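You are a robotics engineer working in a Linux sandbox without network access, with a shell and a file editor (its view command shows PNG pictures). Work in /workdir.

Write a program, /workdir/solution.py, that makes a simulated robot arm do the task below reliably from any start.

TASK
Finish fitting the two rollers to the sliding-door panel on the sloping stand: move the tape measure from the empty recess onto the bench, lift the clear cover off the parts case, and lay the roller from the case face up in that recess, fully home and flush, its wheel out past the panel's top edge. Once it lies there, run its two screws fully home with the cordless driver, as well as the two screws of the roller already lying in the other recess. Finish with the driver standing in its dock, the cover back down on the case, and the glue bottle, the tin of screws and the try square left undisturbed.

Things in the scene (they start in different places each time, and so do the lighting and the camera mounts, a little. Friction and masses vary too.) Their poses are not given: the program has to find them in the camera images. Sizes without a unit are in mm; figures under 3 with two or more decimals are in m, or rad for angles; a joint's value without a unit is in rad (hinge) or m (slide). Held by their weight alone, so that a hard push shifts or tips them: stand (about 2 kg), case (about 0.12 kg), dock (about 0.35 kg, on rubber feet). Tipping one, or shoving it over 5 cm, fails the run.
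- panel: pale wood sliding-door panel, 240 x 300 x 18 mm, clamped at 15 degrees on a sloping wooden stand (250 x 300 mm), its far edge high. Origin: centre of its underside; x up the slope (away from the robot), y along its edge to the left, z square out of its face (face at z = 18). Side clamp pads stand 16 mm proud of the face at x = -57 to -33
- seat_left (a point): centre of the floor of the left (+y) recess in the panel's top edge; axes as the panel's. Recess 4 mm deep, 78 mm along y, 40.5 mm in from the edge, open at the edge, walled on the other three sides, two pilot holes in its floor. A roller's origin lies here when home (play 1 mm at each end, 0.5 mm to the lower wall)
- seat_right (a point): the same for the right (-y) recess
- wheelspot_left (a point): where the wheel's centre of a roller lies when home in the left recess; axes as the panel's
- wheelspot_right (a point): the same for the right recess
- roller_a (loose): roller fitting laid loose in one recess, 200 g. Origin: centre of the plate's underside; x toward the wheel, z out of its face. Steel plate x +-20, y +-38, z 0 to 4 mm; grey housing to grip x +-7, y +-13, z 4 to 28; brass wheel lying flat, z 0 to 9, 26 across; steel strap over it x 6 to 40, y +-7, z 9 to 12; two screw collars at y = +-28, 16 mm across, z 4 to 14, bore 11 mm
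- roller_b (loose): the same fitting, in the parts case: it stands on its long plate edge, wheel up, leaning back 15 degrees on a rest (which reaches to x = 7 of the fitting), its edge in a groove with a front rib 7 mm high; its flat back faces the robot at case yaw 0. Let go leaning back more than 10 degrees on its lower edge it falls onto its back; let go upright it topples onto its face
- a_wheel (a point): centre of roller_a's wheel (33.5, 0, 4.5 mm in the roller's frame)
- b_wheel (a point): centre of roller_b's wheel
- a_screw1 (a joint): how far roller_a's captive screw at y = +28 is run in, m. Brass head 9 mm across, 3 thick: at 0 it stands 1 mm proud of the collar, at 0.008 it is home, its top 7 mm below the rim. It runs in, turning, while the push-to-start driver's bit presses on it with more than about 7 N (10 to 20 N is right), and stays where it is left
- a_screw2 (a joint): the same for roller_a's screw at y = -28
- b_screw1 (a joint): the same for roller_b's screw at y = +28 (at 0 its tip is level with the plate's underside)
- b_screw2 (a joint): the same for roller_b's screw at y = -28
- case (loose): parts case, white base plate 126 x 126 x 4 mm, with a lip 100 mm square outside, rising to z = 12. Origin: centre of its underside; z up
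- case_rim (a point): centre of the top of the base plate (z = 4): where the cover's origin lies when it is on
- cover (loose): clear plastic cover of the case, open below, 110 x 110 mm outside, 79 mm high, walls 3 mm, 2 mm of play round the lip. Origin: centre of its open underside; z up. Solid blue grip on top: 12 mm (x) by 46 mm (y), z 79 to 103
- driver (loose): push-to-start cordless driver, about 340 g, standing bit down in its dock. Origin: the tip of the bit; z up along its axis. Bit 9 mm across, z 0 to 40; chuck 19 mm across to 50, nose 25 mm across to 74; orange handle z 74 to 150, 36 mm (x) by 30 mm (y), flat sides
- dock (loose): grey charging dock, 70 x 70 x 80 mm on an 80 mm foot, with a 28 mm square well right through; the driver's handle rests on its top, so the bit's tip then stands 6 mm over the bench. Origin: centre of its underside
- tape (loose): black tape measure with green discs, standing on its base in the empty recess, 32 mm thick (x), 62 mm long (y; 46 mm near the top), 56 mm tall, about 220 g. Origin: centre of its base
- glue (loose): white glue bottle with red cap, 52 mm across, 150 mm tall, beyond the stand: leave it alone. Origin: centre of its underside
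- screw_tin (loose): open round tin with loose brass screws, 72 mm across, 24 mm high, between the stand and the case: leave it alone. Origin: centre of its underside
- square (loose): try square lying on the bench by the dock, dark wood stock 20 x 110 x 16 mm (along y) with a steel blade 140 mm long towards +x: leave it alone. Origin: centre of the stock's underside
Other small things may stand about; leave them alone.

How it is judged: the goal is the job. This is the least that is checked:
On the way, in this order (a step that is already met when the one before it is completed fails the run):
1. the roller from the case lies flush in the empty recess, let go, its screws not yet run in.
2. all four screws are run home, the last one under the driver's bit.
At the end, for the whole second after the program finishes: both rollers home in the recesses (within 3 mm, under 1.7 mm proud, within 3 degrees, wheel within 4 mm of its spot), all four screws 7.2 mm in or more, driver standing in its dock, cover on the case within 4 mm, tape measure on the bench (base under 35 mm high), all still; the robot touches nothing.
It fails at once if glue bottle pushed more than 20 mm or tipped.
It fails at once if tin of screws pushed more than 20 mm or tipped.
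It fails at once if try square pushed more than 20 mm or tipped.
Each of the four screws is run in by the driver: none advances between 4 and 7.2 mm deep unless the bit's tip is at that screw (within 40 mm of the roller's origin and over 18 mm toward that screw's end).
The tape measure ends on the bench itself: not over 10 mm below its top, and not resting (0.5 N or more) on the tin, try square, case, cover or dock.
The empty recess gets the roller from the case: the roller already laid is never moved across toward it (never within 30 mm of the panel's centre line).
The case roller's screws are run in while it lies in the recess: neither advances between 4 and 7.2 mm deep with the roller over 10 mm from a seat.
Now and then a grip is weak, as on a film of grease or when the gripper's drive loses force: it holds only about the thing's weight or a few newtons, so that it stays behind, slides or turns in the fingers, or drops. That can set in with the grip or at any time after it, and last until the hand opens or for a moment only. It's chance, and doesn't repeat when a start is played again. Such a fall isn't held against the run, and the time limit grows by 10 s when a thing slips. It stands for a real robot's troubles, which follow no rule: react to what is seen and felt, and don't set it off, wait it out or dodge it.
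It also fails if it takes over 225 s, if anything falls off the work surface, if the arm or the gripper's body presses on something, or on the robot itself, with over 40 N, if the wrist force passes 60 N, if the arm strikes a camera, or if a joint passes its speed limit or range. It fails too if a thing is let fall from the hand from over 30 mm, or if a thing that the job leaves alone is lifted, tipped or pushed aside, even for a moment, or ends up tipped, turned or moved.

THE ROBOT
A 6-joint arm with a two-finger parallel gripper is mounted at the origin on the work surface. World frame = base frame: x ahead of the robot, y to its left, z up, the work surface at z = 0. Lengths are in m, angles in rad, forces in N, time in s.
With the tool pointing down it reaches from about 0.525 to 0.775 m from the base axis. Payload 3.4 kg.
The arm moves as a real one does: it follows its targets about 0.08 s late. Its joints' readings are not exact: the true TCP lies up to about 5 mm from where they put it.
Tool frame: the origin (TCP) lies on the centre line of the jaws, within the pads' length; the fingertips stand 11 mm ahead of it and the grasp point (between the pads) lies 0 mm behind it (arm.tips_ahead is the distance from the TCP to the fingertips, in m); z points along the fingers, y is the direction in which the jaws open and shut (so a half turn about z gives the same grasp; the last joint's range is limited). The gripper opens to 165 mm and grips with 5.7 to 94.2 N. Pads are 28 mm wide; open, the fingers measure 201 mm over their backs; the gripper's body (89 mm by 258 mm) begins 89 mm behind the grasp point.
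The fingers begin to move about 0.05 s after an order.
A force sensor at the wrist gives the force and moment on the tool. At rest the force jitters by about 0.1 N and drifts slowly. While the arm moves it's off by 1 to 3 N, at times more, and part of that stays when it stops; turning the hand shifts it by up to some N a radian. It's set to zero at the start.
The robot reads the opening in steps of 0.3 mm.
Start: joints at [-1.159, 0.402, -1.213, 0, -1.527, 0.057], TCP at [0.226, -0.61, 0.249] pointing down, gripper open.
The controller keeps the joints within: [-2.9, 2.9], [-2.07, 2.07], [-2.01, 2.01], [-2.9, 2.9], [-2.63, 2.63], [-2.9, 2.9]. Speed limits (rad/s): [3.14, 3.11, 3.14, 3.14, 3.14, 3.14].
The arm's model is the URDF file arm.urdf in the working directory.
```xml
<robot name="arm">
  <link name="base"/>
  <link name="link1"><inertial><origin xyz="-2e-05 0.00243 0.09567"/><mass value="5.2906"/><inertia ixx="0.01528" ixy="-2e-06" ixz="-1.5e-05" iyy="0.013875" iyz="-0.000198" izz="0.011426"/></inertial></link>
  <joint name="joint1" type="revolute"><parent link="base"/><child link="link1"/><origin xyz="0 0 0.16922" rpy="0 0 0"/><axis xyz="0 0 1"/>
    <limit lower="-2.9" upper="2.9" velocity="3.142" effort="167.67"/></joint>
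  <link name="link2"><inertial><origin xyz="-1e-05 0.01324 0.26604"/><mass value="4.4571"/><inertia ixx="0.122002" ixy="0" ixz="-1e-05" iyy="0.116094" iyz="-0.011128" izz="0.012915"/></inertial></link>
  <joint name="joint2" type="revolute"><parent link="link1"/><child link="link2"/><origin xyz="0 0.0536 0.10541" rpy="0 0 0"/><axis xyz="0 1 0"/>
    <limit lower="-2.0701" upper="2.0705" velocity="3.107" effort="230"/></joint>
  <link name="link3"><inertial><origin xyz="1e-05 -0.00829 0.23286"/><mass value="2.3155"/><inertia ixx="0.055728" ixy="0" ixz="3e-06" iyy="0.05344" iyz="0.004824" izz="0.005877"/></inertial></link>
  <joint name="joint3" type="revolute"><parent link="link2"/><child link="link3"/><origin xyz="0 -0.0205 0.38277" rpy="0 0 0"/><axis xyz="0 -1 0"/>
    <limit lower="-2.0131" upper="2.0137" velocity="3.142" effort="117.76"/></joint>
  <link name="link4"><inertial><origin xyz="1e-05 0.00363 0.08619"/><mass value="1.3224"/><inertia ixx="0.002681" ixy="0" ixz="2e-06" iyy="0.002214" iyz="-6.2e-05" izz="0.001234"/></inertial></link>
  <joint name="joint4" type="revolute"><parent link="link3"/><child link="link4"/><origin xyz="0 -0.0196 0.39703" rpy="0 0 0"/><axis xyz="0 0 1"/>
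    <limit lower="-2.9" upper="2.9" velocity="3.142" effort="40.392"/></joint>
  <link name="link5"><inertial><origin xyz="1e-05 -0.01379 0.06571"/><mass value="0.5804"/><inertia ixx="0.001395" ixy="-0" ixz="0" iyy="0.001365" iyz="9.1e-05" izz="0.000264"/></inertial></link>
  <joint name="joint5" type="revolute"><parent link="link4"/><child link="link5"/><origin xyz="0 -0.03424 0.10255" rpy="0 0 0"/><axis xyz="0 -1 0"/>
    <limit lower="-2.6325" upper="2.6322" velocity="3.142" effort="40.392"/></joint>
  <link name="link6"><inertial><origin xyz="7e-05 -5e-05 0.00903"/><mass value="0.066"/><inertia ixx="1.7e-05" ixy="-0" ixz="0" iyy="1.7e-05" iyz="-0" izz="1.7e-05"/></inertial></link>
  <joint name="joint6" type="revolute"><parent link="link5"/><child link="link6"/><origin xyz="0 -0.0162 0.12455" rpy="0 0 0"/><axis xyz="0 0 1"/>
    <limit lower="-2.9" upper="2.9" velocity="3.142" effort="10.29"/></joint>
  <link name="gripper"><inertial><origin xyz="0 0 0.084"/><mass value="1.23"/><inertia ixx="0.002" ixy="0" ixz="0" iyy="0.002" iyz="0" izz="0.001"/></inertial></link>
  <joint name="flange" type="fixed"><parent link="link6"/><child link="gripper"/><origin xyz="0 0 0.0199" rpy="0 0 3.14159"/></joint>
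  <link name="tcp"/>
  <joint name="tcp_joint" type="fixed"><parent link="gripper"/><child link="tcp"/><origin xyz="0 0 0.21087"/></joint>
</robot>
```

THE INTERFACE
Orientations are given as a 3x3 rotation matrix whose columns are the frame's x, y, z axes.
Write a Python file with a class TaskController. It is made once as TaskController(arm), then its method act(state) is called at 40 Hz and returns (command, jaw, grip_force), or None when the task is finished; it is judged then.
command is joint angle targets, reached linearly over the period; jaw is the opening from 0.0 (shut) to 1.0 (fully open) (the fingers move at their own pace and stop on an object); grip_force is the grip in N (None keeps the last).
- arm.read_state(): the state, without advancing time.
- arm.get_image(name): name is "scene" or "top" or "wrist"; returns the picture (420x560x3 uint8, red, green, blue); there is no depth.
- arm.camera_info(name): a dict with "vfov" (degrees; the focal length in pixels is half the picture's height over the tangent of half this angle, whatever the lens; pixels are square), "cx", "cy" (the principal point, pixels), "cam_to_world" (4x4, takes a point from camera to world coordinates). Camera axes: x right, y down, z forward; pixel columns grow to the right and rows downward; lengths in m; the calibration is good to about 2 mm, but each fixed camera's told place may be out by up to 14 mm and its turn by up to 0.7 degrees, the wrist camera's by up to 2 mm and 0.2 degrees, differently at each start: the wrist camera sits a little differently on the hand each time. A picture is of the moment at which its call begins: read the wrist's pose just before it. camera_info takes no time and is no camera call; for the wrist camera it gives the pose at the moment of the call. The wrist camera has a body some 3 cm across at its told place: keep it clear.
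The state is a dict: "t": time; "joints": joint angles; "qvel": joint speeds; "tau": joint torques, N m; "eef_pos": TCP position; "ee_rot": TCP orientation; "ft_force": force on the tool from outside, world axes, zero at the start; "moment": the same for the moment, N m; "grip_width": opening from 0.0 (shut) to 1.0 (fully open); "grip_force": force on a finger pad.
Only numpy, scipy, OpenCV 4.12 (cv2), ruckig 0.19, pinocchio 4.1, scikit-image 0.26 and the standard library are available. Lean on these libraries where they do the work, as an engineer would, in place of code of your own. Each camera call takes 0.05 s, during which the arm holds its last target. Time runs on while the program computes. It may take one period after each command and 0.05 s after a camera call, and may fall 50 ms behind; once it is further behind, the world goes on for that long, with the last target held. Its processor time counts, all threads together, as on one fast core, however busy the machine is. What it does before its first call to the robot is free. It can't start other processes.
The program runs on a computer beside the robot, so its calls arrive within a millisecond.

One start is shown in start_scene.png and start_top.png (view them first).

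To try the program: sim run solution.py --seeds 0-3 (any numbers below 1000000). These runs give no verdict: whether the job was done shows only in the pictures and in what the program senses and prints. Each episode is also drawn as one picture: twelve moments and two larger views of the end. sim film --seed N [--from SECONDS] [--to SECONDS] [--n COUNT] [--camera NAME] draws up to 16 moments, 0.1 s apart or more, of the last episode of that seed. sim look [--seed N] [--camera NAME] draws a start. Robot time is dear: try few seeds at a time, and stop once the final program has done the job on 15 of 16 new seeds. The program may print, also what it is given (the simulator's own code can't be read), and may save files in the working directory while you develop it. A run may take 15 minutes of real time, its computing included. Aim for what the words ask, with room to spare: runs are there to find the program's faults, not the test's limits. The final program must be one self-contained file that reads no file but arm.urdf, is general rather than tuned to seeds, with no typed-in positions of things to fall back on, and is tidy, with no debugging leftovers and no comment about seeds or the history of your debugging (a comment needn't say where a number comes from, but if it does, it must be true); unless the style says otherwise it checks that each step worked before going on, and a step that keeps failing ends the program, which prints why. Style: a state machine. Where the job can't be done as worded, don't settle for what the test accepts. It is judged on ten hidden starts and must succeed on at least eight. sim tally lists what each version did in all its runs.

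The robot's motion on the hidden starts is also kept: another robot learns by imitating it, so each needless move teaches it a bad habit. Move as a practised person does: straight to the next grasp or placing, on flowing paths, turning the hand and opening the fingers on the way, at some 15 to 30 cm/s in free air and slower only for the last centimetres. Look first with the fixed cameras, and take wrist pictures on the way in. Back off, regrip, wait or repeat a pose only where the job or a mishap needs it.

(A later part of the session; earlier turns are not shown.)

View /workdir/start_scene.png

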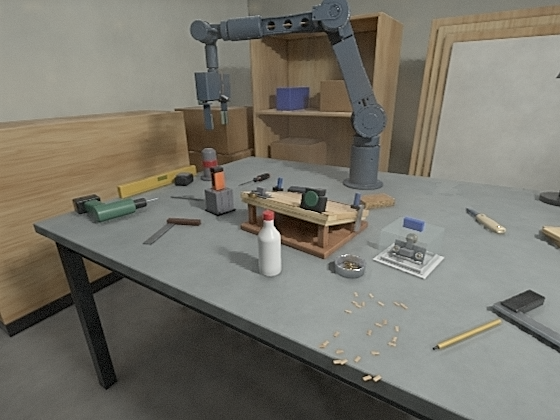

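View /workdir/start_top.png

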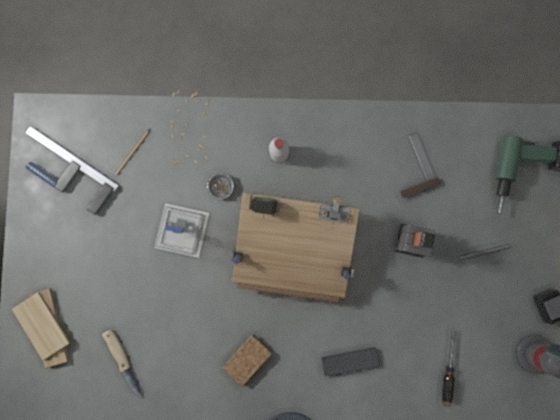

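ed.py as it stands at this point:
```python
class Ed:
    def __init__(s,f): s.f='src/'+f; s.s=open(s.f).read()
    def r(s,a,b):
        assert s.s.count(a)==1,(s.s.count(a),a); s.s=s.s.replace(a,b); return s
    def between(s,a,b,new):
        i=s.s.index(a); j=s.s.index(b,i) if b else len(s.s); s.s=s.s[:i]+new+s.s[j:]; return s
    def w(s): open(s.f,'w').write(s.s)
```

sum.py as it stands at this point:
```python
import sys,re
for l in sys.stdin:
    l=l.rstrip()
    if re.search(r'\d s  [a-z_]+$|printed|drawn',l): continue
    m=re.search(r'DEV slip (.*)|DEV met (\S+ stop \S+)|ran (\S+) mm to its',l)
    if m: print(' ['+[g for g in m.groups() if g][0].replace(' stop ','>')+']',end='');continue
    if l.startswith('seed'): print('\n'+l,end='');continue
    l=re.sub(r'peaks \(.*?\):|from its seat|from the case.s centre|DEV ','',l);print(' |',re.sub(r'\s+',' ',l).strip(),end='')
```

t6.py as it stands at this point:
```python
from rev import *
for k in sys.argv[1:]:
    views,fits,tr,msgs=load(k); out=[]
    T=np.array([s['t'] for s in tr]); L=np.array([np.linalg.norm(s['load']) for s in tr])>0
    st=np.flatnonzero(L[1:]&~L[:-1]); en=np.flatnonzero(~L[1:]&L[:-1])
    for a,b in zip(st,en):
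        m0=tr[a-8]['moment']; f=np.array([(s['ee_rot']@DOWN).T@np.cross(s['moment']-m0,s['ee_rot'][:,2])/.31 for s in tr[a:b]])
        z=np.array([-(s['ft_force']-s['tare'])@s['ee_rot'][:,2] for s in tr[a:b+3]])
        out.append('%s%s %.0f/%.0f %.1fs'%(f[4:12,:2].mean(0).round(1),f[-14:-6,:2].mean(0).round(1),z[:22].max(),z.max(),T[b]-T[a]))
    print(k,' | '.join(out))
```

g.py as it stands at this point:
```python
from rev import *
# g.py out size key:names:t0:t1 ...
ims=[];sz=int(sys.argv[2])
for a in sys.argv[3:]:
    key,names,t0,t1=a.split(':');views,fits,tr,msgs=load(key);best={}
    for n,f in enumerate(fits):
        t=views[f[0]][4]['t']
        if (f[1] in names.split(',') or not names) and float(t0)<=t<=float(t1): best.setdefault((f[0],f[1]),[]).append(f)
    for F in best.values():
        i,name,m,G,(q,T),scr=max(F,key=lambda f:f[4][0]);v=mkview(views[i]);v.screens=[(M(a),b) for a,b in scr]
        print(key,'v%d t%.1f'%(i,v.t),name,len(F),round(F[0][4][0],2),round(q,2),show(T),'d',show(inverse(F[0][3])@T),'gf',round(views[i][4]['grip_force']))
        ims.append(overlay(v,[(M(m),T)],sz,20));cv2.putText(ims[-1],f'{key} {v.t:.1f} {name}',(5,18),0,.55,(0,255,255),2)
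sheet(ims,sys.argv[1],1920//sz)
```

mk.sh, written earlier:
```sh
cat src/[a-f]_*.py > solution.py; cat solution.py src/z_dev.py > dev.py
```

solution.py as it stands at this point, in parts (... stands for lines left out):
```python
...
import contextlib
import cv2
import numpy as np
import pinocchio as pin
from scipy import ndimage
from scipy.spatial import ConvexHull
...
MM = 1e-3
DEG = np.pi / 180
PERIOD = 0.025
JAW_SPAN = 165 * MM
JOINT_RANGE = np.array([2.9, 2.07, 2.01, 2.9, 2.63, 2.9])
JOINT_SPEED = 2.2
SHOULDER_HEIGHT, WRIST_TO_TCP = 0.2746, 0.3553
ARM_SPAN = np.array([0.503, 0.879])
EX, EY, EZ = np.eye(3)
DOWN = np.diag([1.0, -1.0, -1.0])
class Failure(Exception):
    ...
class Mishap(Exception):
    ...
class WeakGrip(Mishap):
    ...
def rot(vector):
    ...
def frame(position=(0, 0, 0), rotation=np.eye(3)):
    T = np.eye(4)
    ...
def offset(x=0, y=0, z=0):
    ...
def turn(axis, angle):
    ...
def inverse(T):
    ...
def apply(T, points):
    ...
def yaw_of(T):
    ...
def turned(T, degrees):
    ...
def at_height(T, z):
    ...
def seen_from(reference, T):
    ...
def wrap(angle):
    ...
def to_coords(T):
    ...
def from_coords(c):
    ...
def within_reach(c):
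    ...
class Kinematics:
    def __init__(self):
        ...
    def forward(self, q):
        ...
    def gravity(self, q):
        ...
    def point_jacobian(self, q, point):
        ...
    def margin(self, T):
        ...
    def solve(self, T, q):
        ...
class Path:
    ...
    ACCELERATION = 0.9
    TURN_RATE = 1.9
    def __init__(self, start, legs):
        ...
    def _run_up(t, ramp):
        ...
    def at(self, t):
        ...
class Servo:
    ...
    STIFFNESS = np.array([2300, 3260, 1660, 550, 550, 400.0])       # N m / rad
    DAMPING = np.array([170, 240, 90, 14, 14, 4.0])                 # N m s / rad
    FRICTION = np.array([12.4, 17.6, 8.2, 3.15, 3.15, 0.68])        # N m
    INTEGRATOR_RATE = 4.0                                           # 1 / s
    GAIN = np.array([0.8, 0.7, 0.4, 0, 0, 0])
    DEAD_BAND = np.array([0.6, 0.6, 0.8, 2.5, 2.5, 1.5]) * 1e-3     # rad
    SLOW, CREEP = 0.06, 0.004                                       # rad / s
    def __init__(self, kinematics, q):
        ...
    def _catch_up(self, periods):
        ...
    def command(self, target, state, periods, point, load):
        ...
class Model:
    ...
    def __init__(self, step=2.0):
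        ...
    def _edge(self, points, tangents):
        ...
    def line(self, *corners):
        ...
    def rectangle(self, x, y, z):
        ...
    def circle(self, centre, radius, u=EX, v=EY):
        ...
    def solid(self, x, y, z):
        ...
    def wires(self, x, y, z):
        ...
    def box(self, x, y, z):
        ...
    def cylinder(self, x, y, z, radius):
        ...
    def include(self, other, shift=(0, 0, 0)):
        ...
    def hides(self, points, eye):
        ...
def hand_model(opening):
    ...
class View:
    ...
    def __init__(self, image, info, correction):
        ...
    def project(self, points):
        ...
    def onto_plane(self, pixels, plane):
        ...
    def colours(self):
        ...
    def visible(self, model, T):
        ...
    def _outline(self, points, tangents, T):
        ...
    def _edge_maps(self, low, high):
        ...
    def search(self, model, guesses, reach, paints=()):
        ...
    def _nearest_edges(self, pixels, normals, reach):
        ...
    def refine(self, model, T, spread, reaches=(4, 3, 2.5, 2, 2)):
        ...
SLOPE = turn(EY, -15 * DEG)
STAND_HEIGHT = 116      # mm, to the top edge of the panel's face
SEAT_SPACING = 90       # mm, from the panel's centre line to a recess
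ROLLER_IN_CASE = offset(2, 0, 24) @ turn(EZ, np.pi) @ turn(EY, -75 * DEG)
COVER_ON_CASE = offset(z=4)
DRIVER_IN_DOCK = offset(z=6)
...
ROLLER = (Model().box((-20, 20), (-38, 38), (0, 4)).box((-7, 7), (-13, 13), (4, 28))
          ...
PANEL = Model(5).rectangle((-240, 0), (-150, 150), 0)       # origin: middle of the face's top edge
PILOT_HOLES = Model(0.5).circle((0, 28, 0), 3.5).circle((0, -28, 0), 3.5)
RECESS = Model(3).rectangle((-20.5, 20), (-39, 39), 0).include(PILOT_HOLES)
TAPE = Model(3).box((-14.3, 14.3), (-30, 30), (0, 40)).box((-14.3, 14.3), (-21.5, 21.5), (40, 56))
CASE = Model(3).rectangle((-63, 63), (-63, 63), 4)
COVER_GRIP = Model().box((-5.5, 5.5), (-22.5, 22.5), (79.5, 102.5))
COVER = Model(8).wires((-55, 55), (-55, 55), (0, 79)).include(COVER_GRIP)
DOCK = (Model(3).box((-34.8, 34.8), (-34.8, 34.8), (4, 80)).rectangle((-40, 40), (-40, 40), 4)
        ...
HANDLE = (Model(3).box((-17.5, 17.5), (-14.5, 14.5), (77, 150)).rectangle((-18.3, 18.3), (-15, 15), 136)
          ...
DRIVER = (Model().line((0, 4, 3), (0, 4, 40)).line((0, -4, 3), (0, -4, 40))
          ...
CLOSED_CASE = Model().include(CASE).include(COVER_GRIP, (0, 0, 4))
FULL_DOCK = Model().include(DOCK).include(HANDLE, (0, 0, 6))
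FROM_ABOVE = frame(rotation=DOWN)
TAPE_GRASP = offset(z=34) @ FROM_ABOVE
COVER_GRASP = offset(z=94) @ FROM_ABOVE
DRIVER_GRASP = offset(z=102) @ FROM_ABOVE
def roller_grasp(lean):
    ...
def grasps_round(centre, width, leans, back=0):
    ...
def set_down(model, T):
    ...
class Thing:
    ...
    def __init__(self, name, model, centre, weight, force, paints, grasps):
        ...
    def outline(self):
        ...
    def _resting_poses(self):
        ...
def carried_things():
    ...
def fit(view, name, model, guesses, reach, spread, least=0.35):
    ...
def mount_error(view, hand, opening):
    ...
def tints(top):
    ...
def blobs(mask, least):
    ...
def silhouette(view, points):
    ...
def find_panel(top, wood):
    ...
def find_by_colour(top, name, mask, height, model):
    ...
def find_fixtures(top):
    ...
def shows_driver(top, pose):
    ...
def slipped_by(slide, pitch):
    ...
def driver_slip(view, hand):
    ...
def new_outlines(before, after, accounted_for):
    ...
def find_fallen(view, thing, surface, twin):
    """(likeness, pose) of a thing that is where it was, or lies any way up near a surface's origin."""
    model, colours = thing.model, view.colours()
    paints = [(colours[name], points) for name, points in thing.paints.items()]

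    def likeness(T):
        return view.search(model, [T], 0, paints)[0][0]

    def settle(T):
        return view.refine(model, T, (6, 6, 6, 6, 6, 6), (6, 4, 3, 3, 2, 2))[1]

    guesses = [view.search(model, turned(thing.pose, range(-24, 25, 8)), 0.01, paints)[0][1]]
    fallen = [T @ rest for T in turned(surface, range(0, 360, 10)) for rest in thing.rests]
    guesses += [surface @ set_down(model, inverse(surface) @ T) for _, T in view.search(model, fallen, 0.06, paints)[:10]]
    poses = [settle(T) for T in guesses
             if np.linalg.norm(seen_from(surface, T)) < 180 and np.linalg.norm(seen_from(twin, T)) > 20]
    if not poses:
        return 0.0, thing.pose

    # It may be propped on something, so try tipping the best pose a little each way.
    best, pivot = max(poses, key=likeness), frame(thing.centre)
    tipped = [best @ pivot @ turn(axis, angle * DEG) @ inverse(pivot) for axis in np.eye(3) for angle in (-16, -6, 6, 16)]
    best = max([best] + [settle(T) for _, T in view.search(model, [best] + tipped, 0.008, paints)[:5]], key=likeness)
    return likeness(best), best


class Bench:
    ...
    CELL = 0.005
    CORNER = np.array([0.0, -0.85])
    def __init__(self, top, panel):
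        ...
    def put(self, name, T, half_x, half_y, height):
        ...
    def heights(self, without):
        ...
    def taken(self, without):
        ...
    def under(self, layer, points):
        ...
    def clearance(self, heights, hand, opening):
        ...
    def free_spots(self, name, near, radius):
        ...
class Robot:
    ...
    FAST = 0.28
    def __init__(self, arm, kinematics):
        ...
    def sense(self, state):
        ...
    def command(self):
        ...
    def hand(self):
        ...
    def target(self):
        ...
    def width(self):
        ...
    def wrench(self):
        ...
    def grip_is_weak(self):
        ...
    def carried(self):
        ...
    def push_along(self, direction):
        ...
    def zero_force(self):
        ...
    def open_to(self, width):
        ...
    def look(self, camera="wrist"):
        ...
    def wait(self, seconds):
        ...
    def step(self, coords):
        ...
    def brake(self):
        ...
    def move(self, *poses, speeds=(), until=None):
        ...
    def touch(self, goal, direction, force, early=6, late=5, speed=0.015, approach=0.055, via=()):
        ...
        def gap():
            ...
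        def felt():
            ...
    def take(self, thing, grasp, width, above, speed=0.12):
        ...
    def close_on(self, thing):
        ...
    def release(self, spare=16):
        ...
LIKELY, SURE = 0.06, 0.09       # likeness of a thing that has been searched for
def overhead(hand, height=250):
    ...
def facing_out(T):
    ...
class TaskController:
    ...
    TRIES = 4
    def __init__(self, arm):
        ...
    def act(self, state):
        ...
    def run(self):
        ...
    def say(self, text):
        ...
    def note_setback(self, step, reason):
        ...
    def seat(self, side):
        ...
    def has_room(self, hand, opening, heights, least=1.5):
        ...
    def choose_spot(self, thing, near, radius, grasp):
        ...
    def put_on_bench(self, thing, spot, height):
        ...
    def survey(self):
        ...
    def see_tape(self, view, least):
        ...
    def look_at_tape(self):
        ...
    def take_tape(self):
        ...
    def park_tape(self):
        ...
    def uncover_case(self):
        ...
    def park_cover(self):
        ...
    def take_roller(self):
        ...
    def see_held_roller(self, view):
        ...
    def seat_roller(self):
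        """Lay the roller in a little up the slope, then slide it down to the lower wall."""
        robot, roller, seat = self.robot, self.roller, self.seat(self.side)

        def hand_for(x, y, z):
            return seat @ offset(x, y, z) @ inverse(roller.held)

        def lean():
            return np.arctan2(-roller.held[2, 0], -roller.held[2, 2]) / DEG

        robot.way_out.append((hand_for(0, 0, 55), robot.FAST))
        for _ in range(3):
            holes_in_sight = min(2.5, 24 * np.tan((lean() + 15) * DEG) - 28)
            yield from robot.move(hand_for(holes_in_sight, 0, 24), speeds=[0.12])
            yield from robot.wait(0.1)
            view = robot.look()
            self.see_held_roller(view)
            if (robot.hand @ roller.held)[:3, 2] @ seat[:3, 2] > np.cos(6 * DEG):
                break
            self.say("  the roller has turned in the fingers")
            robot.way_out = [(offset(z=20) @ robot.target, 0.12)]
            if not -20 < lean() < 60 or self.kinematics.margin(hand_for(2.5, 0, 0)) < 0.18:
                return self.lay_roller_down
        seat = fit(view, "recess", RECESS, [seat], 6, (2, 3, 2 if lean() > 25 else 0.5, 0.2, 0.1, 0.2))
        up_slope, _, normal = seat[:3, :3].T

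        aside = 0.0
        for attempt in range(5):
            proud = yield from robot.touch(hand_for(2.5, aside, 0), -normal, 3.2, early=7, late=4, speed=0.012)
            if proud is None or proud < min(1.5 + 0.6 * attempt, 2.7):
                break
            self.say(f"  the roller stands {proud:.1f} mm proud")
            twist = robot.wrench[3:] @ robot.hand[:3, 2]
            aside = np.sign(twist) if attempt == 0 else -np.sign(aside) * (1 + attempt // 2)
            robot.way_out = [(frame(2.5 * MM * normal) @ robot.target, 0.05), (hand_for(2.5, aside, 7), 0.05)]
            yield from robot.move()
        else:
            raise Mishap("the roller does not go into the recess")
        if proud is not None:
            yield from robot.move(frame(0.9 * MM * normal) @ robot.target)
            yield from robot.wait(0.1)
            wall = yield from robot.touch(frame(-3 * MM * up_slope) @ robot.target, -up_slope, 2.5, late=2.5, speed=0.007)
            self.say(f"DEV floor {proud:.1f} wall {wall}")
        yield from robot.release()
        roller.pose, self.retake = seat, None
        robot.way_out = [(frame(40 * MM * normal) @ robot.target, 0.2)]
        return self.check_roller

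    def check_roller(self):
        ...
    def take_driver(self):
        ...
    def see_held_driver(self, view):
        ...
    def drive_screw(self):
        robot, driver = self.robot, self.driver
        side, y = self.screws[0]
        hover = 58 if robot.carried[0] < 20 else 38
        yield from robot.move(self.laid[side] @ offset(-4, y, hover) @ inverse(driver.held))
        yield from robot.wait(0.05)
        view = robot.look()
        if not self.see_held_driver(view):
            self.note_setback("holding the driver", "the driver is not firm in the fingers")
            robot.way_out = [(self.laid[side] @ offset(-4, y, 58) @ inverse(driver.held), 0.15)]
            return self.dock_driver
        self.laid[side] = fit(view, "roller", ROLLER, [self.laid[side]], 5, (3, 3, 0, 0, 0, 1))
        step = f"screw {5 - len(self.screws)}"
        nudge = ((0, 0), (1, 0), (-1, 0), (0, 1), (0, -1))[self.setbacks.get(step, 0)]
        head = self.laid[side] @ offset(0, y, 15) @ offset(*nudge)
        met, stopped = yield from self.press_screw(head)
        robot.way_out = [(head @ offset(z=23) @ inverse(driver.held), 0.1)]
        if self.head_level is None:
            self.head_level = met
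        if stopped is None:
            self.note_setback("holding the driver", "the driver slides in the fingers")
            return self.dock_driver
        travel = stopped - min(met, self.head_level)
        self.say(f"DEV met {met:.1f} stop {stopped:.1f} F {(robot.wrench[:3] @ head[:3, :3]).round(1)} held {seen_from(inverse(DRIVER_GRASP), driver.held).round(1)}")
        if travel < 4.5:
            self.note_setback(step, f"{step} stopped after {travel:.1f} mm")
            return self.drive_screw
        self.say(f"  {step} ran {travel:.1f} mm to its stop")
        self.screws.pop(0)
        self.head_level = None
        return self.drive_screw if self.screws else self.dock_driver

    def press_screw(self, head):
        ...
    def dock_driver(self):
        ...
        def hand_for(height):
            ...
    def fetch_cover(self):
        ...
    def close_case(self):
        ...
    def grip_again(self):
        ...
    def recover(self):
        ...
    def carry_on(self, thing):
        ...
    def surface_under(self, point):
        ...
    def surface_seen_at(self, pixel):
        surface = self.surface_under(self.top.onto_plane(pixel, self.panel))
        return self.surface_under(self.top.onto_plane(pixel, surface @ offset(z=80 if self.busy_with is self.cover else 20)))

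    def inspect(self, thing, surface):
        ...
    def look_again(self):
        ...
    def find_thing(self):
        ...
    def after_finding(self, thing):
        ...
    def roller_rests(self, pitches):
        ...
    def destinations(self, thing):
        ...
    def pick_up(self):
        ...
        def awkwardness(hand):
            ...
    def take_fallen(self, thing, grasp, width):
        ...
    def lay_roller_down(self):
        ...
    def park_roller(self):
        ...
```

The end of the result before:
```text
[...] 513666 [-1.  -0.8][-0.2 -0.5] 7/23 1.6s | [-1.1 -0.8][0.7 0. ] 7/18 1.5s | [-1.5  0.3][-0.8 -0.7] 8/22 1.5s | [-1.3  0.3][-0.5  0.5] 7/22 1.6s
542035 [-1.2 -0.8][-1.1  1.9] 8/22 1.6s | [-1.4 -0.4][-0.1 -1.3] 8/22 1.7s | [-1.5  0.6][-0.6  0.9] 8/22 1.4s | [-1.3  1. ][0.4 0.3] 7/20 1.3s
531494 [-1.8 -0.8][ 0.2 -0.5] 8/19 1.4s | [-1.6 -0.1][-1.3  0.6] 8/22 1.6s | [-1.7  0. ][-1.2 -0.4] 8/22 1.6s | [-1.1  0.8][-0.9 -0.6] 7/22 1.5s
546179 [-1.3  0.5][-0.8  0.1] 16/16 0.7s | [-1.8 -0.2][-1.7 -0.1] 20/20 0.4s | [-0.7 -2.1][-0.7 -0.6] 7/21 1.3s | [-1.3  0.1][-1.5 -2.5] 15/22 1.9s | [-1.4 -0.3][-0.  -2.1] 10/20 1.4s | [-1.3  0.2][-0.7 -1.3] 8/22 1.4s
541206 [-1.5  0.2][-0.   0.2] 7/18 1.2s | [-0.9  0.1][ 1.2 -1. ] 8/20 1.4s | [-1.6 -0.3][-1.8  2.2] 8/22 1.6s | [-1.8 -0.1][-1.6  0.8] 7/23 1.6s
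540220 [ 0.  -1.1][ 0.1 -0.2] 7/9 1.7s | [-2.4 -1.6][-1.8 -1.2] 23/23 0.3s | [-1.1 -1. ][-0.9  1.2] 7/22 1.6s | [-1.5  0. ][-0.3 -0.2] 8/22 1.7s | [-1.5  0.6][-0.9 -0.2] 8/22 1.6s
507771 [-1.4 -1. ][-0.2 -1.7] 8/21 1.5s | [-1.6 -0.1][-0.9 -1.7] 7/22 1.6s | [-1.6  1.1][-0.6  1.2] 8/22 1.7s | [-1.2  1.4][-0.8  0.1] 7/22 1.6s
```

```bash
cd /workdir; python3 - <<'E'
from ed import *
e=Ed('f_task.py')
e.r('-3 < x < 1.5','-4.5 < x < 1.5')
e.r('''        nudge = ((0, 0), (1, 0), (-1, 0), (0, 1), (0, -1))[self.setbacks.get(step, 0)]
        head = self.laid[side] @ offset(0, y, 15) @ offset(*nudge)
''','''        aim = self.aim + 1.2 * NUDGES[self.setbacks.get(step, 0)]
        head = self.laid[side] @ offset(0, y, 15) @ offset(*aim)
''')
e.r('''        self.head_level = None
        return self.drive''','''        self.head_level, self.aim = None, (self.aim + aim) / 2
        return self.drive''')
e.r('''        self.as_gripped = None      #''','''        self.aim = np.zeros(2)      # correction (mm) learnt from a bit that caught on a collar
        self.as_gripped = None      #''')
e.r('''searched for
''','''searched for
NUDGES = np.array([(0, 0), (-1, 0), (0, -1), (0, 1), (1, 0)])       # where to aim next when a thing catches
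''')
e.r('for x, y in ((0, 0), (2, 0), (-2, 0), (0, 2), (0, -2)):','for x, y in 2 * NUDGES:')
e.r('min(pushes[-8:]) > 12','min(pushes[-8:]) > 10.5')
e.r('''                feed = np.clip(0.7 * (16 - pushes[-1]), -2, 10) * MM
''','''                wanted = 16 if met is None or depths[-1] < met + 4 else 13      # more, to get into the bore
                feed = np.clip(6 * (wanted - pushes[-1]) / (wanted - 7), -2, 10) * MM
''')
e.r('abs(pitch) > 1.5','abs(pitch) > 1.8')
e.w()
E
sh mk.sh; sim run dev.py --seeds 14,19,23,24 > o2.txt; python3 sum.py <o2.txt; echo; python3 t6.py $(grep key o2.txt | awk '{print $2}')
```

```text

seed 14: ran (56.97 s, 0.24 s of it while the program computed) | {'wrist_N': 16.41, 'joint_speed': 0.66} | key 538605 | 22.9 s floor -0.5 wall 0.42935738866174894 | 24.3 s the roller lies 0.1, -0.9 mm and 0.7 degrees [0.7 0.9] [2.0>9.8] [7.8] [0.5 0.8] [1.7>9.4] [7.7] [0.3 0.7] [1.0>9.1] [8.1] [0.5 1.0] [0.7>8.8] [8.1] [-0.1 -0.0] | 46.7 s dock -0.12148829123953542 | 55.5 s the cover lies 0.1, -0.4 mm | 55.5 s 0.33290524573942326 | 55.5 s the job is done
seed 19: ran (60.08 s, 0.11 s of it while the program computed) | {'wrist_N': 17.46, 'joint_speed': 0.66} | key 546179 | 22.3 s floor -0.2 wall 0.5322983081170799 | 23.8 s the roller lies -0.7, -0.4 mm and 1.4 degrees [0.8 0.0] [2.2>4.1] | 31.9 s screw 1 stopped after 1.9 mm [0.5 -0.3] [4.0>10.3] [8.2] [0.3 -0.3] [1.8>9.9] [8.1] [0.2 -0.0] [1.5>9.4] [7.9] [0.4 0.1] [2.6>9.0] [6.4] [0.3 -0.1] | 50.0 s dock -0.011199473965203821 | 58.7 s the cover lies 0.3, 0.1 mm | 58.7 s 0.389588890073192 | 58.7 s the job is done
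seed 23: ran (56.76 s, 0.11 s of it while the program computed) | {'wrist_N': 12.92, 'joint_speed': 0.66} | key 530211 | 22.6 s floor -2.6 wall None | 24.2 s the roller lies -1.1, 0.6 mm and 1.1 degrees [0.3 -0.6] [2.5>9.3] [6.8] [0.5 -0.2] [1.2>9.1] [7.9] [0.5 -0.2] [1.2>9.3] [8.1] [0.6 -0.2] [1.0>9.2] [8.1] [0.0 0.1] | 46.6 s dock 0.09982304950614806 | 55.4 s the cover lies 0.2, -0.3 mm | 55.4 s 0.3266799754135796 | 55.4 s the job is done
seed 24: ran (57.13 s, 0.06 s of it while the program computed) | {'wrist_N': 17.02, 'joint_speed': 0.66} | key 526874 | 21.9 s floor 0.1 wall 0.7629067887612407 | 23.4 s the roller lies -1.2, -0.1 mm and 1.2 degrees [-0.1 -0.1] [1.4>9.5] [8.1] [-0.5 -0.3] [1.3>9.5] [8.2] [-0.4 0.0] [1.5>9.3] [7.7] [-0.6 -0.1] [1.7>9.3] [7.6] [-1.0 -0.7] | 46.9 s dock -0.04642600070096925 | 55.8 s the cover lies 0.4, 0.7 mm | 55.8 s 0.4213650903462096 | 55.8 s the job is done | 4 run
538605 [-1.2  0.6][ 1.1 -1.3] 8/12 1.5s | [-1.5 -0. ][ 0.8 -0.6] 8/12 1.5s | [-1.4  0.9][ 0.4 -0.3] 8/12 1.5s | [-0.7  1.4][ 0.5 -1.1] 7/13 1.4s
546179 [-1.1  0.2][-0.8 -0.5] 17/17 0.8s | [-1.  -1.8][ 0.4 -0.5] 8/12 1.1s | [-1.2 -0.9][-0.2 -1. ] 13/13 1.7s | [-1.4 -0.4][-0.6 -1.7] 9/17 1.6s | [-1.2  0.3][ 0.7 -1.3] 8/12 1.2s
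530211 [-1.4  0.4][ 0.7 -0.7] 7/13 1.2s | [-1.4 -1.2][0.6 0.2] 8/17 1.5s | [-1.5  0.2][ 0.  -0.2] 8/13 1.6s | [-1.8  0.6][ 0.  -0.9] 8/14 1.5s
526874 [-1.2 -0.9][ 1.3 -0.6] 12/17 1.6s | [-1.  -0.4][ 0.9 -4.8] 11/19 1.9s | [-1.2  0.8][ 0.8 -1. ] 8/12 1.5s | [-1.2 -0.4][ 0.4 -1.1] 7/12 1.4s
```

```bash
cd /workdir; python3 rev.py 530211 t 19 23.2; cp m.png m1.png; python3 g.py m2.png 500 530211:ROLLER,RECESS:18:26 541206:ROLLER,RECESS:18:27; grep drawn o2.txt
```

View /workdir/m1.png

View /workdir/m2.png

```text
530211 v5 t19.9 ROLLER 1 0.68 0.68 [ 602.1 -118.9  129.9] [ -0.  -15.3  -5.4] d [-0.6 -0.2 -0.5] [ 0.  -0.3 -0. ] gf 90
530211 v5 t19.9 RECESS 1 0.77 0.77 [ 610.3 -119.6  112.1] [ -0.  -15.   -5.4] d [3.9 0.1 2.9] [ 0. -0. -0.] gf 90
530211 v6 t24.2 ROLLER 1 0.81 0.81 [ 605.8 -118.4  106.9] [  0.1 -13.8  -5.6] d [-1.1  0.6 -1.3] [0.1 1.1 0. ] gf 0
541206 v5 t21.0 ROLLER 1 0.7 0.7 [ 590.6 -121.9  129. ] [ -0.1 -14.6   0.4] d [-0.8 -0.2 -0.4] [-0.   0.4 -0.1] gf 90
541206 v5 t21.0 RECESS 1 0.57 0.57 [ 599.2 -122.2  111.6] [ -0.1 -14.9   0.5] d [5.  0.4 2.9] [ 0.  0. -0.] gf 90
541206 v6 t25.2 ROLLER 1 0.77 0.77 [ 594.5 -121.   107.3] [ -0.1 -14.1   0.1] d [-0.1  0.4 -0.2] [-0.1  0.9  0.1] gf 0
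seed 14 drawn, picture: /workdir/pics/film_105_14.png
seed 19 drawn, picture: /workdir/pics/film_105_19.png
seed 23 drawn, picture: /workdir/pics/film_105_23.png
seed 24 drawn, picture: /workdir/pics/film_105_24.png
```

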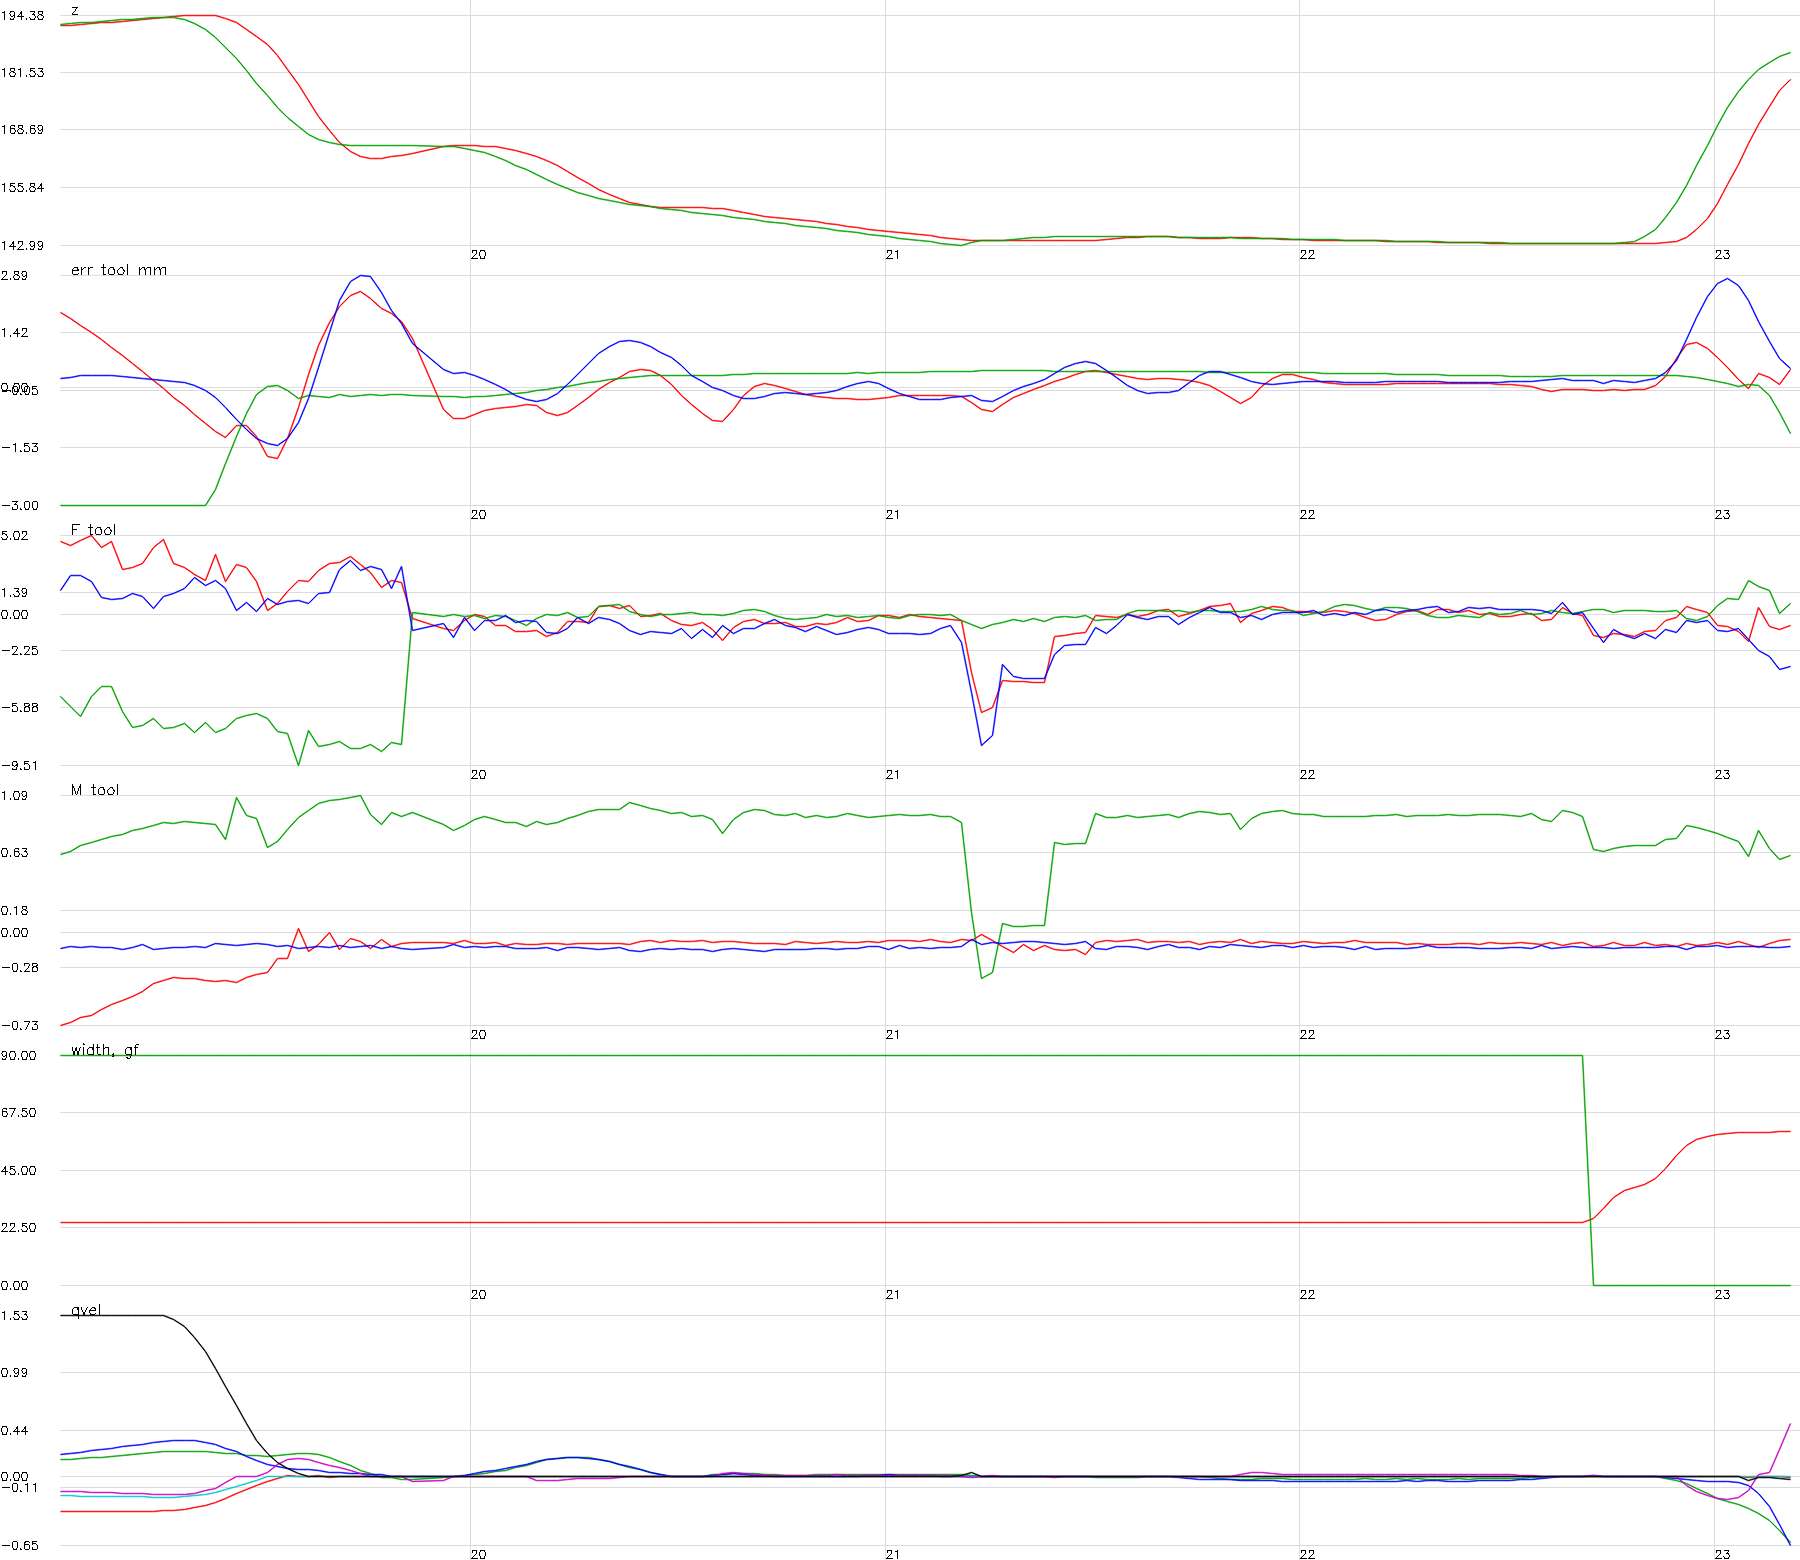

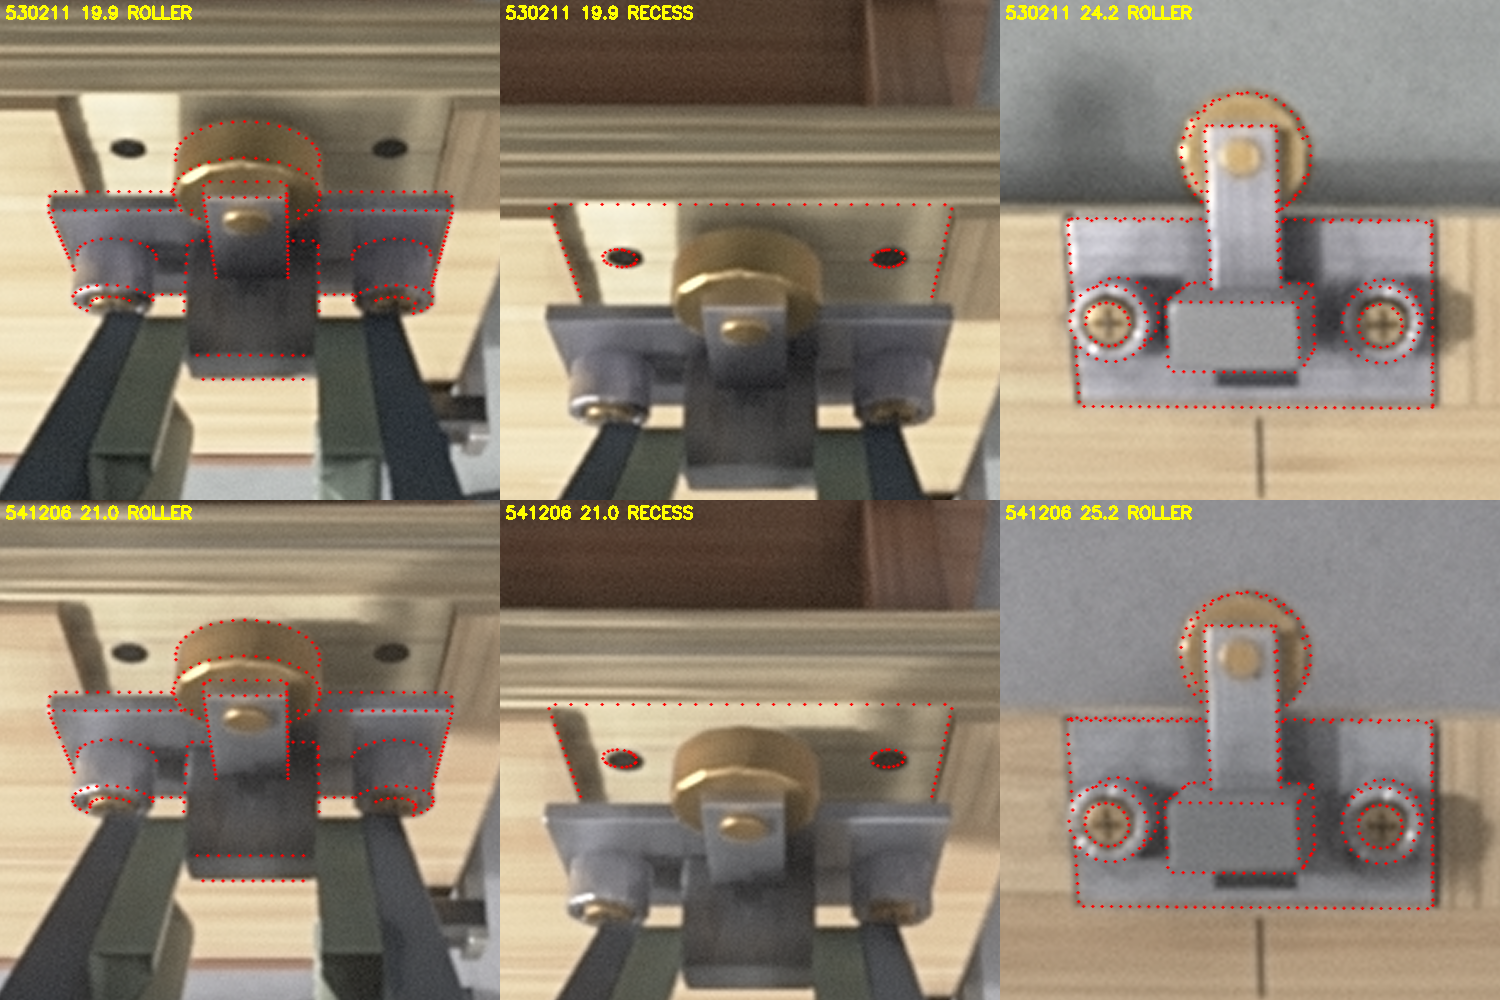

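```bash
cd /workdir; cp -r src src_dev_bak; python3 - <<'E'
from ed import *
import re
e=Ed('f_task.py')
e.r('early=7, late=4, speed=0.012','early=7, late=6, speed=0.012')
e.r('''            wall = yield from robot.touch(frame(-3 * MM * up_slope) @ robot.target, -up_slope, 2.5, late=2.5, speed=0.007)''',
'''            yield from robot.touch(frame(-3 * MM * up_slope) @ robot.target, -up_slope, 2.5,
                                   late=3 + 1.5 * max(-proud, 0), speed=0.007)''')
e.r('''        if travel < 4.5:
''','''        # The case roller's screws have their whole 8 mm to go; the other's may have been started.
        if travel < (7.4 if side == self.side and step not in self.setbacks else 5.4):
''')
e.r('min(pushes[-8:]) > 10.5','min(pushes[-8:]) > 11')
e.r('else 13      #','else 13.5      #')
e.s=re.sub(r' *self\.say\(f"DEV.*\n','',e.s)
e.r('''        return self.surface_under(self.top.onto_plane(pixel, surface @ offset(z=80 if self.busy_with is self.cover else 20)))''',
'''        height = 80 if self.busy_with is self.cover else 20
        return self.surface_under(self.top.onto_plane(pixel, surface @ offset(z=height)))''')
e.w()
e=Ed('d_things.py')
e.r('''    guesses += [surface @ set_down(model, inverse(surface) @ T) for _, T in view.search(model, fallen, 0.06, paints)[:10]]''',
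'''    guesses += [surface @ set_down(model, inverse(surface) @ T)
                for _, T in view.search(model, fallen, 0.06, paints)[:10]]''')
e.r('''@ inverse(pivot) for axis in np.eye(3) for angle in (-16, -6, 6, 16)]''','''@ inverse(pivot)
              for axis in np.eye(3) for angle in (-16, -6, 6, 16)]''')
e.w()
E
sh mk.sh; awk 'length>120{print FILENAME":"FNR}' solution.py; grep -n -i -E "DEV|seed|debug" solution.py; python3 -m pyflakes solution.py 2>&1 | head; python3 - <<'E'
import re,collections
s=open('/workdir/solution.py').read()
c=collections.Counter(re.findall(r'\w+',s))
print([n for n in set(re.findall(r'def (\w+)|$^',s)+re.findall(r'^\s*([A-Z_]+) =',s,re.M)+re.findall(r'self\.(\w+)',s)) if n and c[n]<2])
E
cp solution.py v1.py; sim run solution.py --seeds 100-103 > f1.txt; python3 sum.py < f1.txt; grep drawn f1.txt
```

```text
solution.py:1534:9: local variable 'robot' is assigned to but never used
['act']

seed 100: ran (56.8 s) | {'wrist_N': 18.75, 'joint_speed': 0.66} | 23.9 s the roller lies -0.6, -0.2 mm and 1.5 degrees [6.3] [7.4] [8.1] [8.1] | 55.5 s the cover lies 0.2, -0.7 mm | 55.5 s the job is done
seed 101: ran (58.51 s, 0.06 s of it while the program computed) | {'wrist_N': 16.47, 'joint_speed': 0.68} | 16.8 s the grip on the roller has gone weak | 25.2 s the roller lies -1.2, 1.0 mm and 1.5 degrees [7.3] [8.1] [8.2] [8.1] | 57.2 s the cover lies 0.6, -0.6 mm | 57.2 s the job is done
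seed 102: ran (57.45 s) | {'wrist_N': 17.17, 'joint_speed': 0.68} | 10.6 s the grip on the cover has gone weak | 24.4 s the roller lies -1.0, 0.7 mm and 1.3 degrees [6.8] [7.8] [8.2] [8.2] | 56.1 s the cover lies 0.5, 0.5 mm | 56.1 s the job is done
seed 103: ran (56.63 s, 0.06 s of it while the program computed) | {'wrist_N': 18.27, 'joint_speed': 0.68} | 23.7 s the roller lies -2.6, -1.3 mm and 0.9 degrees [8.1] [8.3] [7.1] [6.2] | 55.3 s the cover lies 0.2, -0.5 mm | 55.3 s the job is done | 4 runseed 100 drawn, picture: /workdir/pics/film_109_100.png
seed 101 drawn, picture: /workdir/pics/film_109_101.png
seed 102 drawn, picture: /workdir/pics/film_109_102.png
seed 103 drawn, picture: /workdir/pics/film_109_103.png
```

View /workdir/pics/film_109_103.png

```bash
cd /workdir; sim film --help; python3 -c "
import cv2;print(cv2.imread('pics/film_109_103.png').shape)"
```

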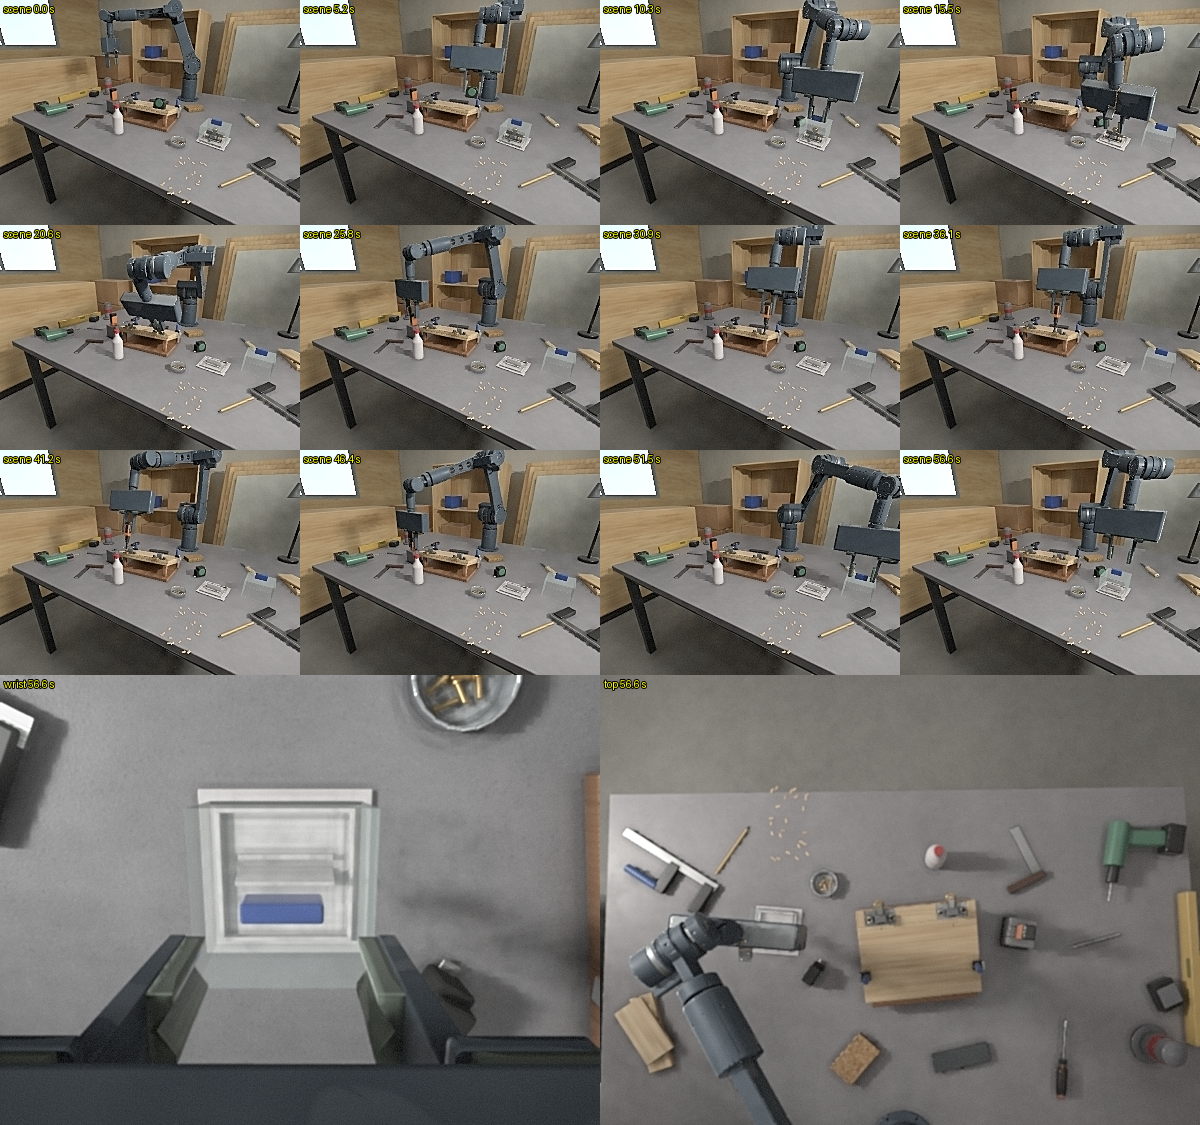

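```text
usage: sim film [-h] [--seed SEED] [--from START] [--to STOP] [--n N]
                [--camera CAMERA]

options:
  -h, --help       show this help message and exit
  --seed SEED
  --from START
  --to STOP
  --n N
  --camera CAMERA
(1125, 1200, 3)
```

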